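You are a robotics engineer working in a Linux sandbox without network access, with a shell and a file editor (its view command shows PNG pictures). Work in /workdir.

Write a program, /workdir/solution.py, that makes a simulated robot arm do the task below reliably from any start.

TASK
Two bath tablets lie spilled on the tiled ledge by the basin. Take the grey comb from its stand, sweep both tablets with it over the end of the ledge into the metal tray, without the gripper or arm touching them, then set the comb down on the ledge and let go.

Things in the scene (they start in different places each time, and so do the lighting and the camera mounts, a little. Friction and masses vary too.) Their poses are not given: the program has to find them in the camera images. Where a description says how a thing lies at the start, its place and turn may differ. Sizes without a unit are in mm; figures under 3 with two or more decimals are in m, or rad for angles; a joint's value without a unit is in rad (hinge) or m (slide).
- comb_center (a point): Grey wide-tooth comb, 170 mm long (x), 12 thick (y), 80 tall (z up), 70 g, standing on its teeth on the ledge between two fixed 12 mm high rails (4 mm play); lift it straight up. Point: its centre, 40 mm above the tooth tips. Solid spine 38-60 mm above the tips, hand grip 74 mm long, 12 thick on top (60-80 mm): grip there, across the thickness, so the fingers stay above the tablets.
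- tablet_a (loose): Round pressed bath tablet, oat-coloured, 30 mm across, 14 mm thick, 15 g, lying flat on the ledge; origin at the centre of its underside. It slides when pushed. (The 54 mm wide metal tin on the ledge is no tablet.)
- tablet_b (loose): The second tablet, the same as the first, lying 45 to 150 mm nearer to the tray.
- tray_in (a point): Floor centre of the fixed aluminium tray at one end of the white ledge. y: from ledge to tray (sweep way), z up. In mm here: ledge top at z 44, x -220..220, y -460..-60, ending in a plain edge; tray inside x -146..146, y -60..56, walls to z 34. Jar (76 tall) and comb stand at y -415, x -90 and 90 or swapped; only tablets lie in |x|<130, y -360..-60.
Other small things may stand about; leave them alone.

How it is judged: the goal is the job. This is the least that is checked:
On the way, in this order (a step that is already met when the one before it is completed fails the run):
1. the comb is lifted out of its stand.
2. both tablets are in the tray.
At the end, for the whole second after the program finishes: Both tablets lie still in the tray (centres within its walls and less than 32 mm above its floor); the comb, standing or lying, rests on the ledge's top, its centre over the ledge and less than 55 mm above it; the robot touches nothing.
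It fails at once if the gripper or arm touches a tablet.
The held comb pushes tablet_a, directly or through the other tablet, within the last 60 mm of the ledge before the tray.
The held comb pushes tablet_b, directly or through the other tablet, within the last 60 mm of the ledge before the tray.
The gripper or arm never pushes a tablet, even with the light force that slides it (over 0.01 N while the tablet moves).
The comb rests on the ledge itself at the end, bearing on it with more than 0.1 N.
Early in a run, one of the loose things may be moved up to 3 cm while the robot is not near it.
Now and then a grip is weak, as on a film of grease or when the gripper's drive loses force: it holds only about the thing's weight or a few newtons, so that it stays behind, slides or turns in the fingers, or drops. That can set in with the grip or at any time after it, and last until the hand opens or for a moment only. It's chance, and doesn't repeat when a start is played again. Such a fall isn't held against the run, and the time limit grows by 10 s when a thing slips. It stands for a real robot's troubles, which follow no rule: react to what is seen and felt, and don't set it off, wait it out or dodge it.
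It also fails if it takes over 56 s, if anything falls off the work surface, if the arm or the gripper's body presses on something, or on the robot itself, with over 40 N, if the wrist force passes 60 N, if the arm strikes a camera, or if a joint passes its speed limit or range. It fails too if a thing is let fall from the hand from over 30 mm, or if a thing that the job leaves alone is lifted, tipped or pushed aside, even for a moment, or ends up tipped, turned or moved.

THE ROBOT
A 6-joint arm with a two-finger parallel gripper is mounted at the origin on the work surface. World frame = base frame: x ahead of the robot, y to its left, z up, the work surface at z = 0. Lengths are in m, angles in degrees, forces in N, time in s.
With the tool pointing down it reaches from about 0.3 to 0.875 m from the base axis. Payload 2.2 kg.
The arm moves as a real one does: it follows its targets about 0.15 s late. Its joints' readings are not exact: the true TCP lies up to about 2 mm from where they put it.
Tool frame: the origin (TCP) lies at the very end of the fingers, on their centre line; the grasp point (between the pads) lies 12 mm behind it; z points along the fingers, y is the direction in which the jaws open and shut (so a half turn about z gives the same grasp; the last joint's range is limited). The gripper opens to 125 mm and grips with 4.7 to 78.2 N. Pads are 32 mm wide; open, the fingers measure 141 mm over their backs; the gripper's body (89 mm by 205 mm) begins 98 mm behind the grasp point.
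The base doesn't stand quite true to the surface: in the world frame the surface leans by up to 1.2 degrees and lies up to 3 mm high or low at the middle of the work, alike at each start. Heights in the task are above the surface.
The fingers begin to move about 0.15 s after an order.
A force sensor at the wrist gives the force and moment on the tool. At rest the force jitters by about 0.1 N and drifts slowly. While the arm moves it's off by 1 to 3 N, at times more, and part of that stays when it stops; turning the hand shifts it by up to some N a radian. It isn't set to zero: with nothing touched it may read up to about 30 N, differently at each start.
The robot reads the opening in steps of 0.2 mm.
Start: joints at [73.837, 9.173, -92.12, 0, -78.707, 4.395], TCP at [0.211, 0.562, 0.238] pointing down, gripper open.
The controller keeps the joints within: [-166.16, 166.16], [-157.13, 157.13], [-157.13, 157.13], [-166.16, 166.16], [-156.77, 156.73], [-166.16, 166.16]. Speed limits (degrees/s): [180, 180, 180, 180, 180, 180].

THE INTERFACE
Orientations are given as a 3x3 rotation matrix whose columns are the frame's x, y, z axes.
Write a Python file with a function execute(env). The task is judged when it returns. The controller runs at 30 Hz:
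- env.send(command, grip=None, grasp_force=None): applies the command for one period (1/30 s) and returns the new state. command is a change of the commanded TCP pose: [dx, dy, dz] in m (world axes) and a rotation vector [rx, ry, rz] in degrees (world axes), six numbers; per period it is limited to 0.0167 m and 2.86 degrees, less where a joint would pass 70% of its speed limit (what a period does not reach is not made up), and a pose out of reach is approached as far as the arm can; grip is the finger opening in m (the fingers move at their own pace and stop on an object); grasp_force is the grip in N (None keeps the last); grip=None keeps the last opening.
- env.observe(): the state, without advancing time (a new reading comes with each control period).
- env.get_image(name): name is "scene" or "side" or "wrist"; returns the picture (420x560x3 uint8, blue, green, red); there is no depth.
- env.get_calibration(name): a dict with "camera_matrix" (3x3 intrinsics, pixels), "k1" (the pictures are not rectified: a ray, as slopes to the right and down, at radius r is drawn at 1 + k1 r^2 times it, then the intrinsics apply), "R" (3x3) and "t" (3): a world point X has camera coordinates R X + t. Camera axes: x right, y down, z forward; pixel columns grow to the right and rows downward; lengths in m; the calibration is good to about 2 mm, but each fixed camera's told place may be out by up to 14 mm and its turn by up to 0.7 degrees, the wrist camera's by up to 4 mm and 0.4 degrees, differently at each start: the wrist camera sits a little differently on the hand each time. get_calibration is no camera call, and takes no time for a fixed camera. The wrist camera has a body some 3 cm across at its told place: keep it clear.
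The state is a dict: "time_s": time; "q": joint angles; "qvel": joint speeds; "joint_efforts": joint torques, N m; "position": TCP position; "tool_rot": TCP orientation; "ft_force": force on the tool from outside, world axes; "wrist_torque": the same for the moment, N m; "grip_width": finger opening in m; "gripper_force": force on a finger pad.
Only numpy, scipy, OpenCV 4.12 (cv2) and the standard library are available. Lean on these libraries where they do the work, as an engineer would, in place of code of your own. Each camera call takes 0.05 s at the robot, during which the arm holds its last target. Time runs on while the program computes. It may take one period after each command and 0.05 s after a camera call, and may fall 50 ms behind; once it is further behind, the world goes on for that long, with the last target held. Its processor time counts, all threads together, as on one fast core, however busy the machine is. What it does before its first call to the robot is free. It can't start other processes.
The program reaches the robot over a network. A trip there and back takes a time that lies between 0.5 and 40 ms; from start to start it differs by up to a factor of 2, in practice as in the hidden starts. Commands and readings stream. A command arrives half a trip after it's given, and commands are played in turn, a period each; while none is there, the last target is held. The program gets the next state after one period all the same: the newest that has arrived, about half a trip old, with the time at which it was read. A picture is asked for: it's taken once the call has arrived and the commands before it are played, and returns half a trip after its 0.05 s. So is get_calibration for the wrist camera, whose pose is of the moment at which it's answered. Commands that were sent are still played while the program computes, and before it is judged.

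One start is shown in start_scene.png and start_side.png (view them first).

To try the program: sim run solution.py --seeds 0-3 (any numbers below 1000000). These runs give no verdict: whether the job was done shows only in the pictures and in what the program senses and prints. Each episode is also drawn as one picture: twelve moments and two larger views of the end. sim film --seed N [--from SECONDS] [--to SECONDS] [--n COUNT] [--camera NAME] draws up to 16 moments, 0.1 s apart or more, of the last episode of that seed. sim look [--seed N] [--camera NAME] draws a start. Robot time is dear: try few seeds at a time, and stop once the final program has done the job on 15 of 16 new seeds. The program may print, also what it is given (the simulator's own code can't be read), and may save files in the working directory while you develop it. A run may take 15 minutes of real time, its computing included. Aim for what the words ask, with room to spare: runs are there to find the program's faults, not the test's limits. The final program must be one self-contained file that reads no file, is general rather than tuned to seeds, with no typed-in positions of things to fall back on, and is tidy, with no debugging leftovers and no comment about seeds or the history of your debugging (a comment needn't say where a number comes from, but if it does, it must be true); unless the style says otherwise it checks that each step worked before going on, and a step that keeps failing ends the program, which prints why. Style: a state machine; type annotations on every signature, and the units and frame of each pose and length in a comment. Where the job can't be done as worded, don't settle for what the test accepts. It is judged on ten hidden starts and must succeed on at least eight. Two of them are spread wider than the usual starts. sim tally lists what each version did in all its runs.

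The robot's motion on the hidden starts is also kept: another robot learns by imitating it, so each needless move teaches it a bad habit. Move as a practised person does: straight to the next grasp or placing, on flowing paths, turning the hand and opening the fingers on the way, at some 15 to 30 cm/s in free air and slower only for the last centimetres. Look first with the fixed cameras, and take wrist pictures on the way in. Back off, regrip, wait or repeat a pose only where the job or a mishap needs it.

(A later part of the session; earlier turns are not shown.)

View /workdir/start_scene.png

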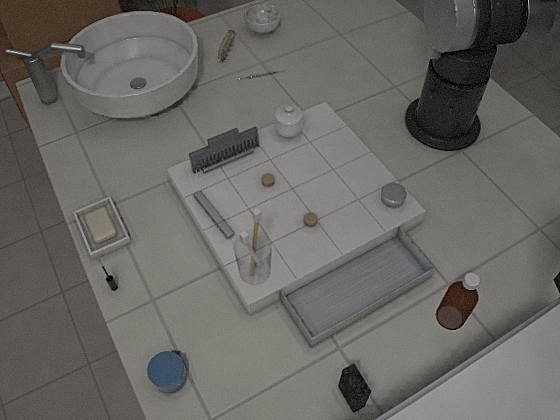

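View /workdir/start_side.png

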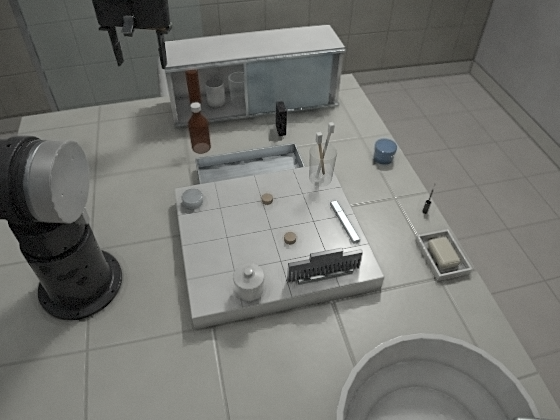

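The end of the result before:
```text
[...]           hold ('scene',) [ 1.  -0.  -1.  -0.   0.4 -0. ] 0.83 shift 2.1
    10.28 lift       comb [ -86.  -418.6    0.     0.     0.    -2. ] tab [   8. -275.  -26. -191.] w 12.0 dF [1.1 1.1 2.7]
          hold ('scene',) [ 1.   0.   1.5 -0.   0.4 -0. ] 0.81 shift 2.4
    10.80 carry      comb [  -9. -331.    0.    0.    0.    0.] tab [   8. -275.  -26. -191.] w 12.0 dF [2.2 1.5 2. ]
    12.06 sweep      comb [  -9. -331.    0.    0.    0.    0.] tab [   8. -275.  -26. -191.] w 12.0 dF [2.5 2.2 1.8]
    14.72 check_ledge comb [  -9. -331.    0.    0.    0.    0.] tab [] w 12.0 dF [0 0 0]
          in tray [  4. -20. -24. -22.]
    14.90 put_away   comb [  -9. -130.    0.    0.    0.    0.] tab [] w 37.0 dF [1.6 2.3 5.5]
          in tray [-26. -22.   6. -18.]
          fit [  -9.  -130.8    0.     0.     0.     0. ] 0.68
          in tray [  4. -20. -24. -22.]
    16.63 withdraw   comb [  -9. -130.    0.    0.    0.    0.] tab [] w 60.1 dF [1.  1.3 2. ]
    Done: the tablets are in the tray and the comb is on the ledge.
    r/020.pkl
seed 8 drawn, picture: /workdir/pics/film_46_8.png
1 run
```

```bash
cd /workdir; sim run solution.py --seeds 1000-1007 | grep -v printed
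```

```text
seed 1000: ran (14.93 s, 0.5 s of it while the program computed)
  peaks (forces smoothed over 0.04 s; joint_speed as a share of its limit): {'wrist_N': 4.82, 'joint_speed': 0.2}
    Done: the tablets are in the tray and the comb is on the ledge.
seed 1001: ran (14.58 s, 0.49 s of it while the program computed)
  peaks (forces smoothed over 0.04 s; joint_speed as a share of its limit): {'wrist_N': 6.28, 'joint_speed': 0.2}
    Done: the tablets are in the tray and the comb is on the ledge.
seed 1002: ran (15.12 s, 0.48 s of it while the program computed)
  peaks (forces smoothed over 0.04 s; joint_speed as a share of its limit): {'wrist_N': 3.36, 'joint_speed': 0.24}
    Done: the tablets are in the tray and the comb is on the ledge.
seed 1003: ran (14.65 s, 0.45 s of it while the program computed)
  peaks (forces smoothed over 0.04 s; joint_speed as a share of its limit): {'wrist_N': 8.78, 'joint_speed': 0.21}
    Done: the tablets are in the tray and the comb is on the ledge.
seed 1004: ran (17.61 s, 0.59 s of it while the program computed)
  peaks (forces smoothed over 0.04 s; joint_speed as a share of its limit): {'wrist_N': 6.07, 'joint_speed': 0.24}
    SWEEP: the grip gave way
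    Done: the tablets are in the tray and the comb is on the ledge.
seed 1005: ran (14.17 s, 0.5 s of it while the program computed)
  peaks (forces smoothed over 0.04 s; joint_speed as a share of its limit): {'wrist_N': 8.27, 'joint_speed': 0.25}
    Done: the tablets are in the tray and the comb is on the ledge.
seed 1006: ran (14.89 s, 0.49 s of it while the program computed)
  peaks (forces smoothed over 0.04 s; joint_speed as a share of its limit): {'wrist_N': 6.58, 'joint_speed': 0.21}
    Done: the tablets are in the tray and the comb is on the ledge.
seed 1007: ran (14.29 s, 0.49 s of it while the program computed)
  peaks (forces smoothed over 0.04 s; joint_speed as a share of its limit): {'wrist_N': 7.13, 'joint_speed': 0.25}
    Done: the tablets are in the tray and the comb is on the ledge.
seed 1000 drawn, picture: /workdir/pics/film_54_1000.png
seed 1001 drawn, picture: /workdir/pics/film_54_1001.png
seed 1002 drawn, picture: /workdir/pics/film_54_1002.png
seed 1003 drawn, picture: /workdir/pics/film_54_1003.png
seed 1004 drawn, picture: /workdir/pics/film_54_1004.png
seed 1005 drawn, picture: /workdir/pics/film_54_1005.png
seed 1006 drawn, picture: /workdir/pics/film_54_1006.png
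seed 1007 drawn, picture: /workdir/pics/film_54_1007.png
8 run
```

```bash
cd /workdir; sim run solution.py --seeds 1008-1015 | grep -v -E 'printed|drawn'; python3 - <<'E'
import cv2,glob,numpy as np
for j,n in((1000,'a'),(1008,'b')):
    o=[]
    for s in range(j,j+8):
        im=cv2.imread(glob.glob(f'pics/film_*_{s}.png')[0])
        t=np.hstack([np.vstack([im[:225,:300],im[450:675,900:]]),im[675:,:600]]);cv2.putText(t,str(s),(500,430),0,1,(0,255,255),2);o.append(t)
    cv2.imwrite(f'end_{n}.png',np.vstack([np.hstack(o[i:i+2]) for i in range(0,8,2)]))
E
```

View /workdir/end_a.png

View /workdir/end_b.png

```text
seed 1008: ran (14.57 s, 0.51 s of it while the program computed)
  peaks (forces smoothed over 0.04 s; joint_speed as a share of its limit): {'wrist_N': 3.01, 'joint_speed': 0.23}
    Done: the tablets are in the tray and the comb is on the ledge.
seed 1009: ran (20.22 s, 0.53 s of it while the program computed)
  peaks (forces smoothed over 0.04 s; joint_speed as a share of its limit): {'wrist_N': 3.13, 'joint_speed': 0.22}
    Done: the tablets are in the tray and the comb is on the ledge.
seed 1010: ran (14.27 s, 0.47 s of it while the program computed)
  peaks (forces smoothed over 0.04 s; joint_speed as a share of its limit): {'wrist_N': 3.79, 'joint_speed': 0.24}
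    Done: the tablets are in the tray and the comb is on the ledge.
seed 1011: ran (14.39 s, 0.47 s of it while the program computed)
  peaks (forces smoothed over 0.04 s; joint_speed as a share of its limit): {'wrist_N': 6.31, 'joint_speed': 0.23}
    Done: the tablets are in the tray and the comb is on the ledge.
seed 1012: ran (14.67 s, 0.55 s of it while the program computed)
  peaks (forces smoothed over 0.04 s; joint_speed as a share of its limit): {'wrist_N': 6.15, 'joint_speed': 0.24}
    Done: the tablets are in the tray and the comb is on the ledge.
seed 1013: ran (15.14 s, 0.53 s of it while the program computed)
  peaks (forces smoothed over 0.04 s; joint_speed as a share of its limit): {'wrist_N': 3.95, 'joint_speed': 0.19}
    Done: the tablets are in the tray and the comb is on the ledge.
seed 1014: ran (14.11 s, 0.52 s of it while the program computed)
  peaks (forces smoothed over 0.04 s; joint_speed as a share of its limit): {'wrist_N': 7.38, 'joint_speed': 0.22}
    Done: the tablets are in the tray and the comb is on the ledge.
seed 1015: ran (14.44 s, 0.54 s of it while the program computed)
  peaks (forces smoothed over 0.04 s; joint_speed as a share of its limit): {'wrist_N': 8.09, 'joint_speed': 0.21}
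    Done: the tablets are in the tray and the comb is on the ledge.
8 run
```

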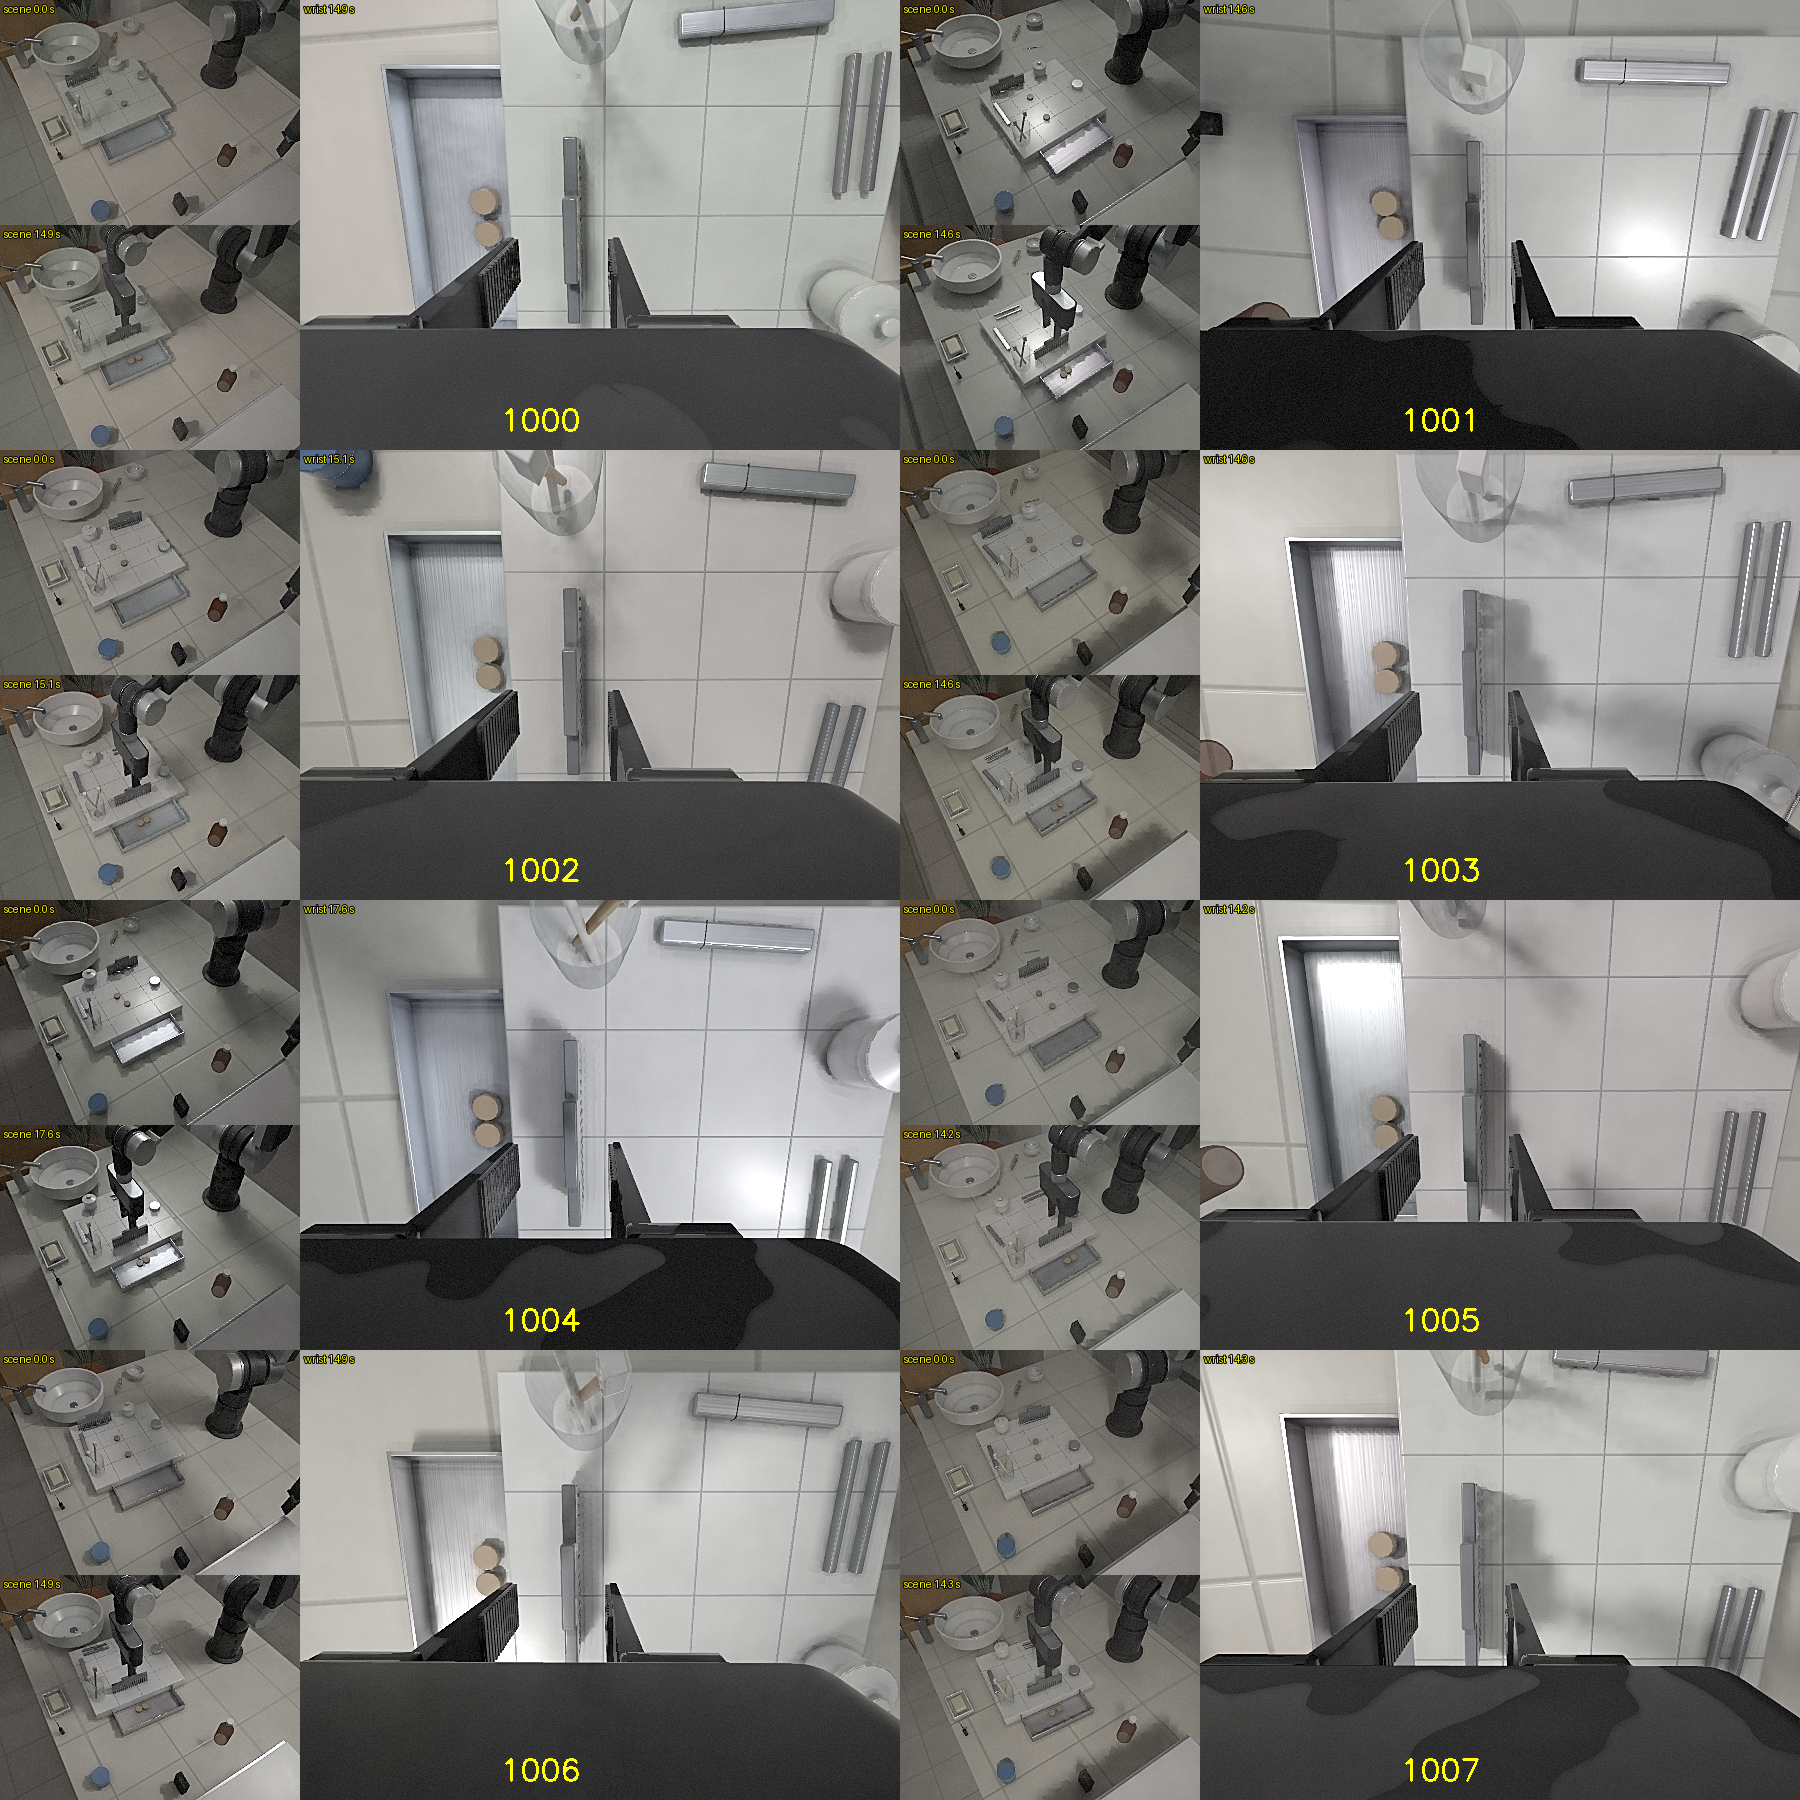

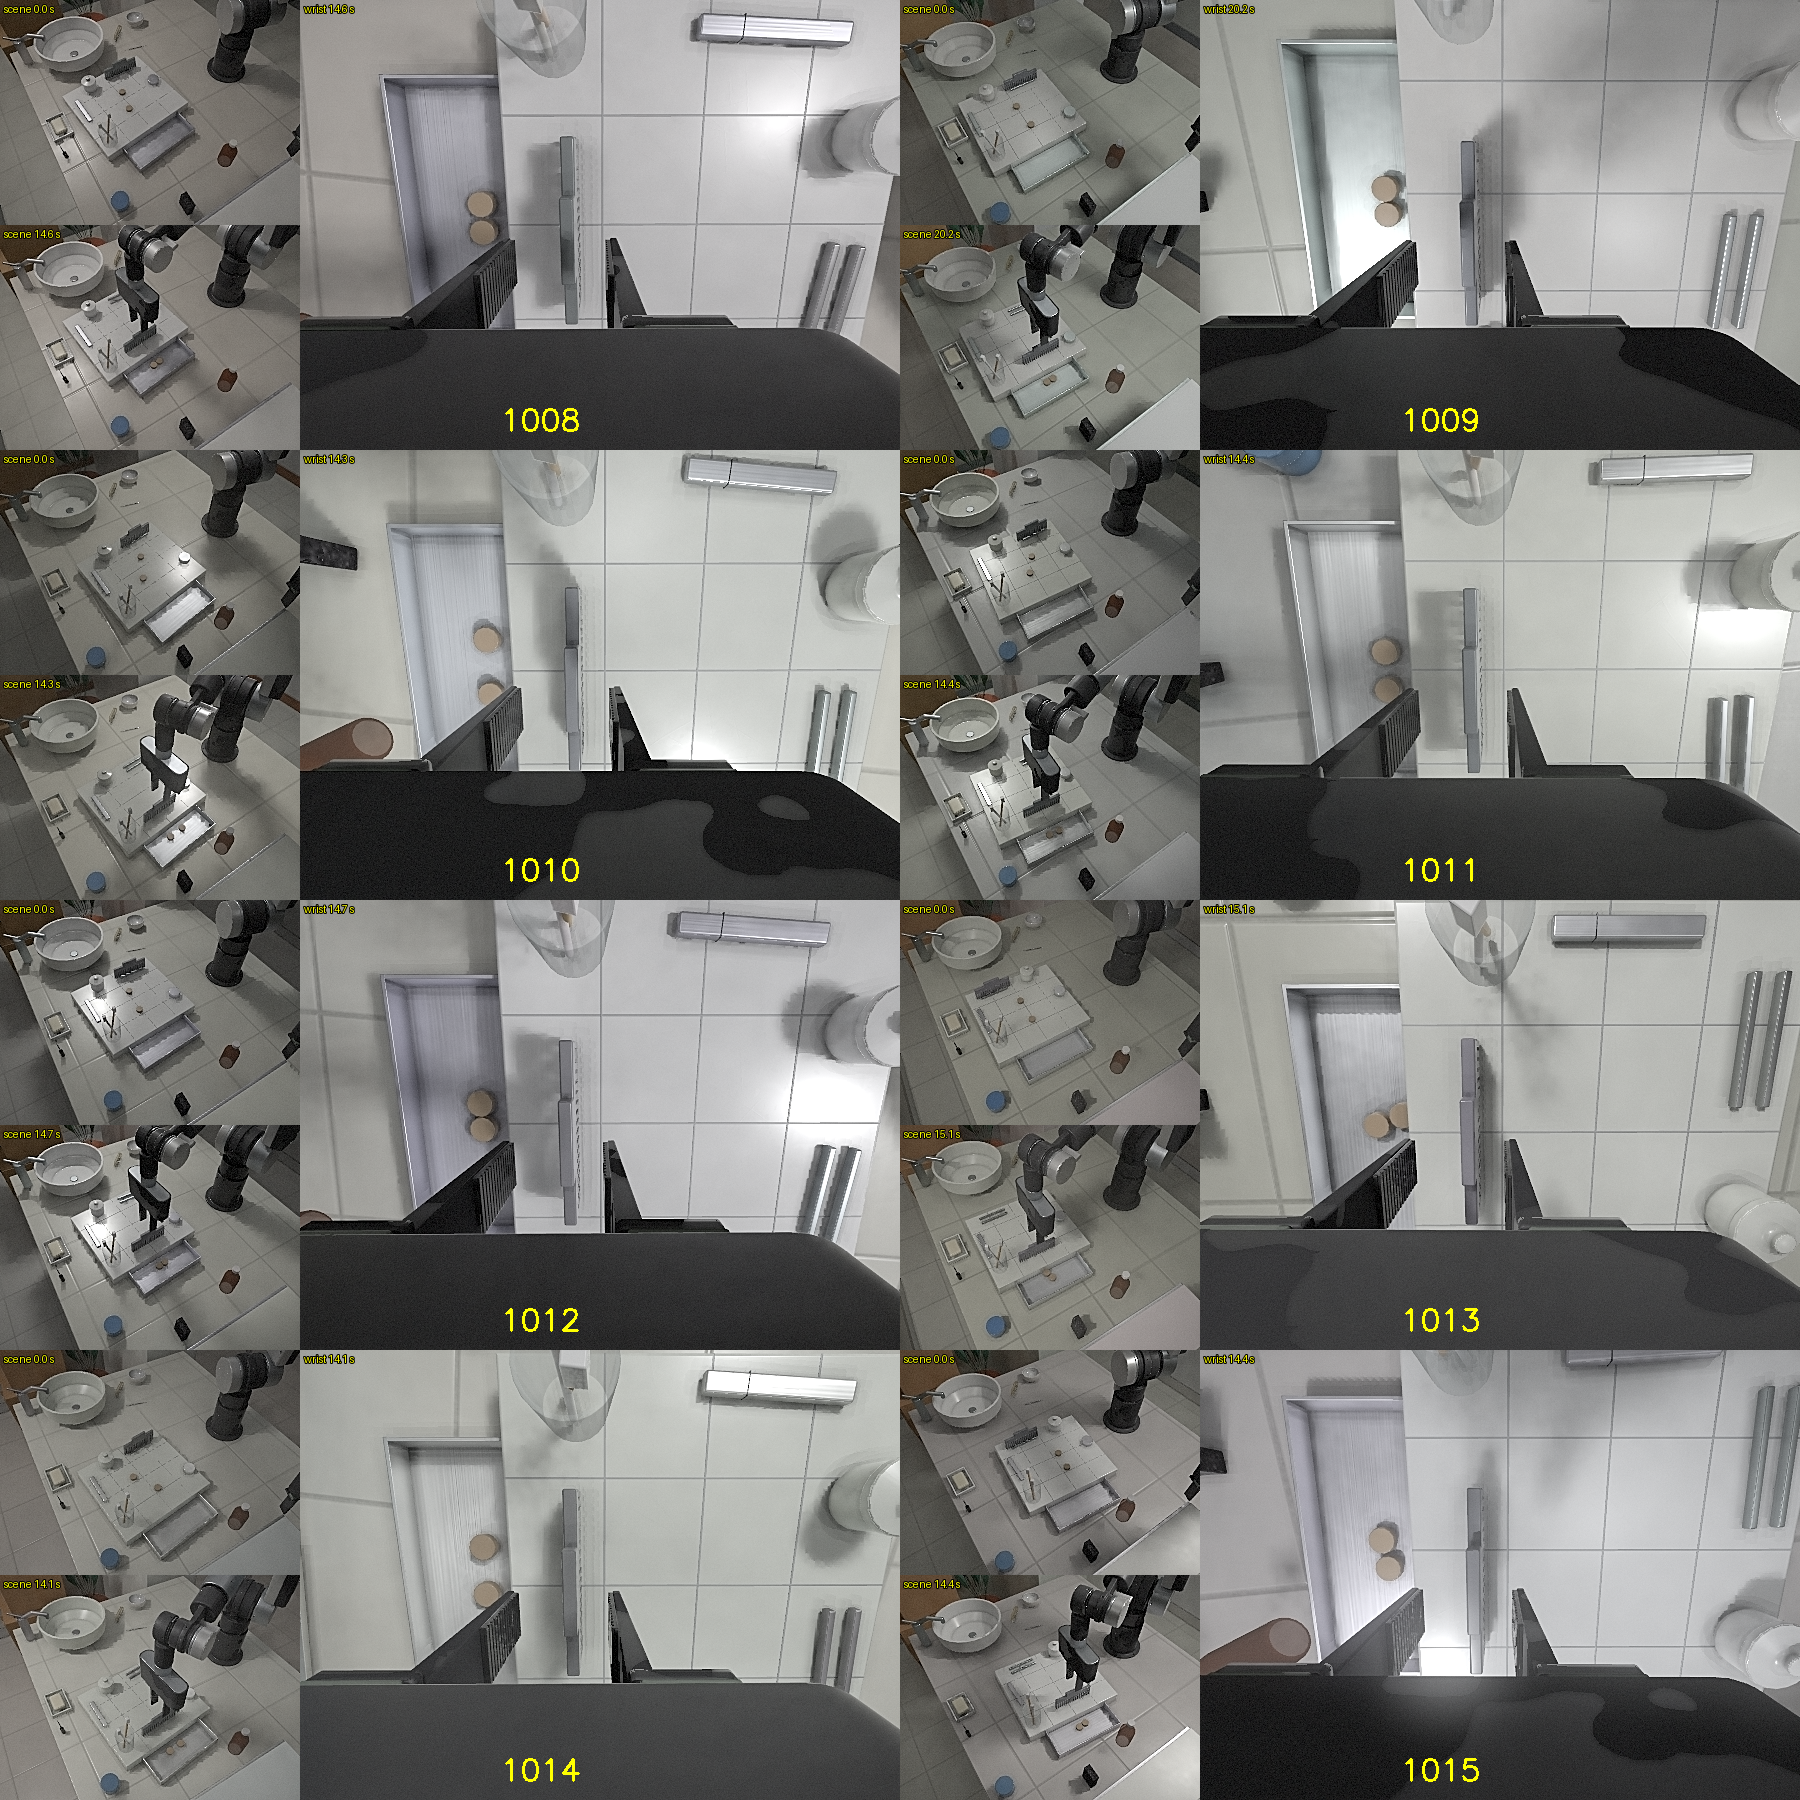

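```bash
cd /workdir; sim film --seed 1009 --from 9 --to 20 --n 16 --camera scene; cp $(ls -t pics/* | head -1) f.png
```

View /workdir/f.png

```text
picture: /workdir/pics/part_1_1009.png
```

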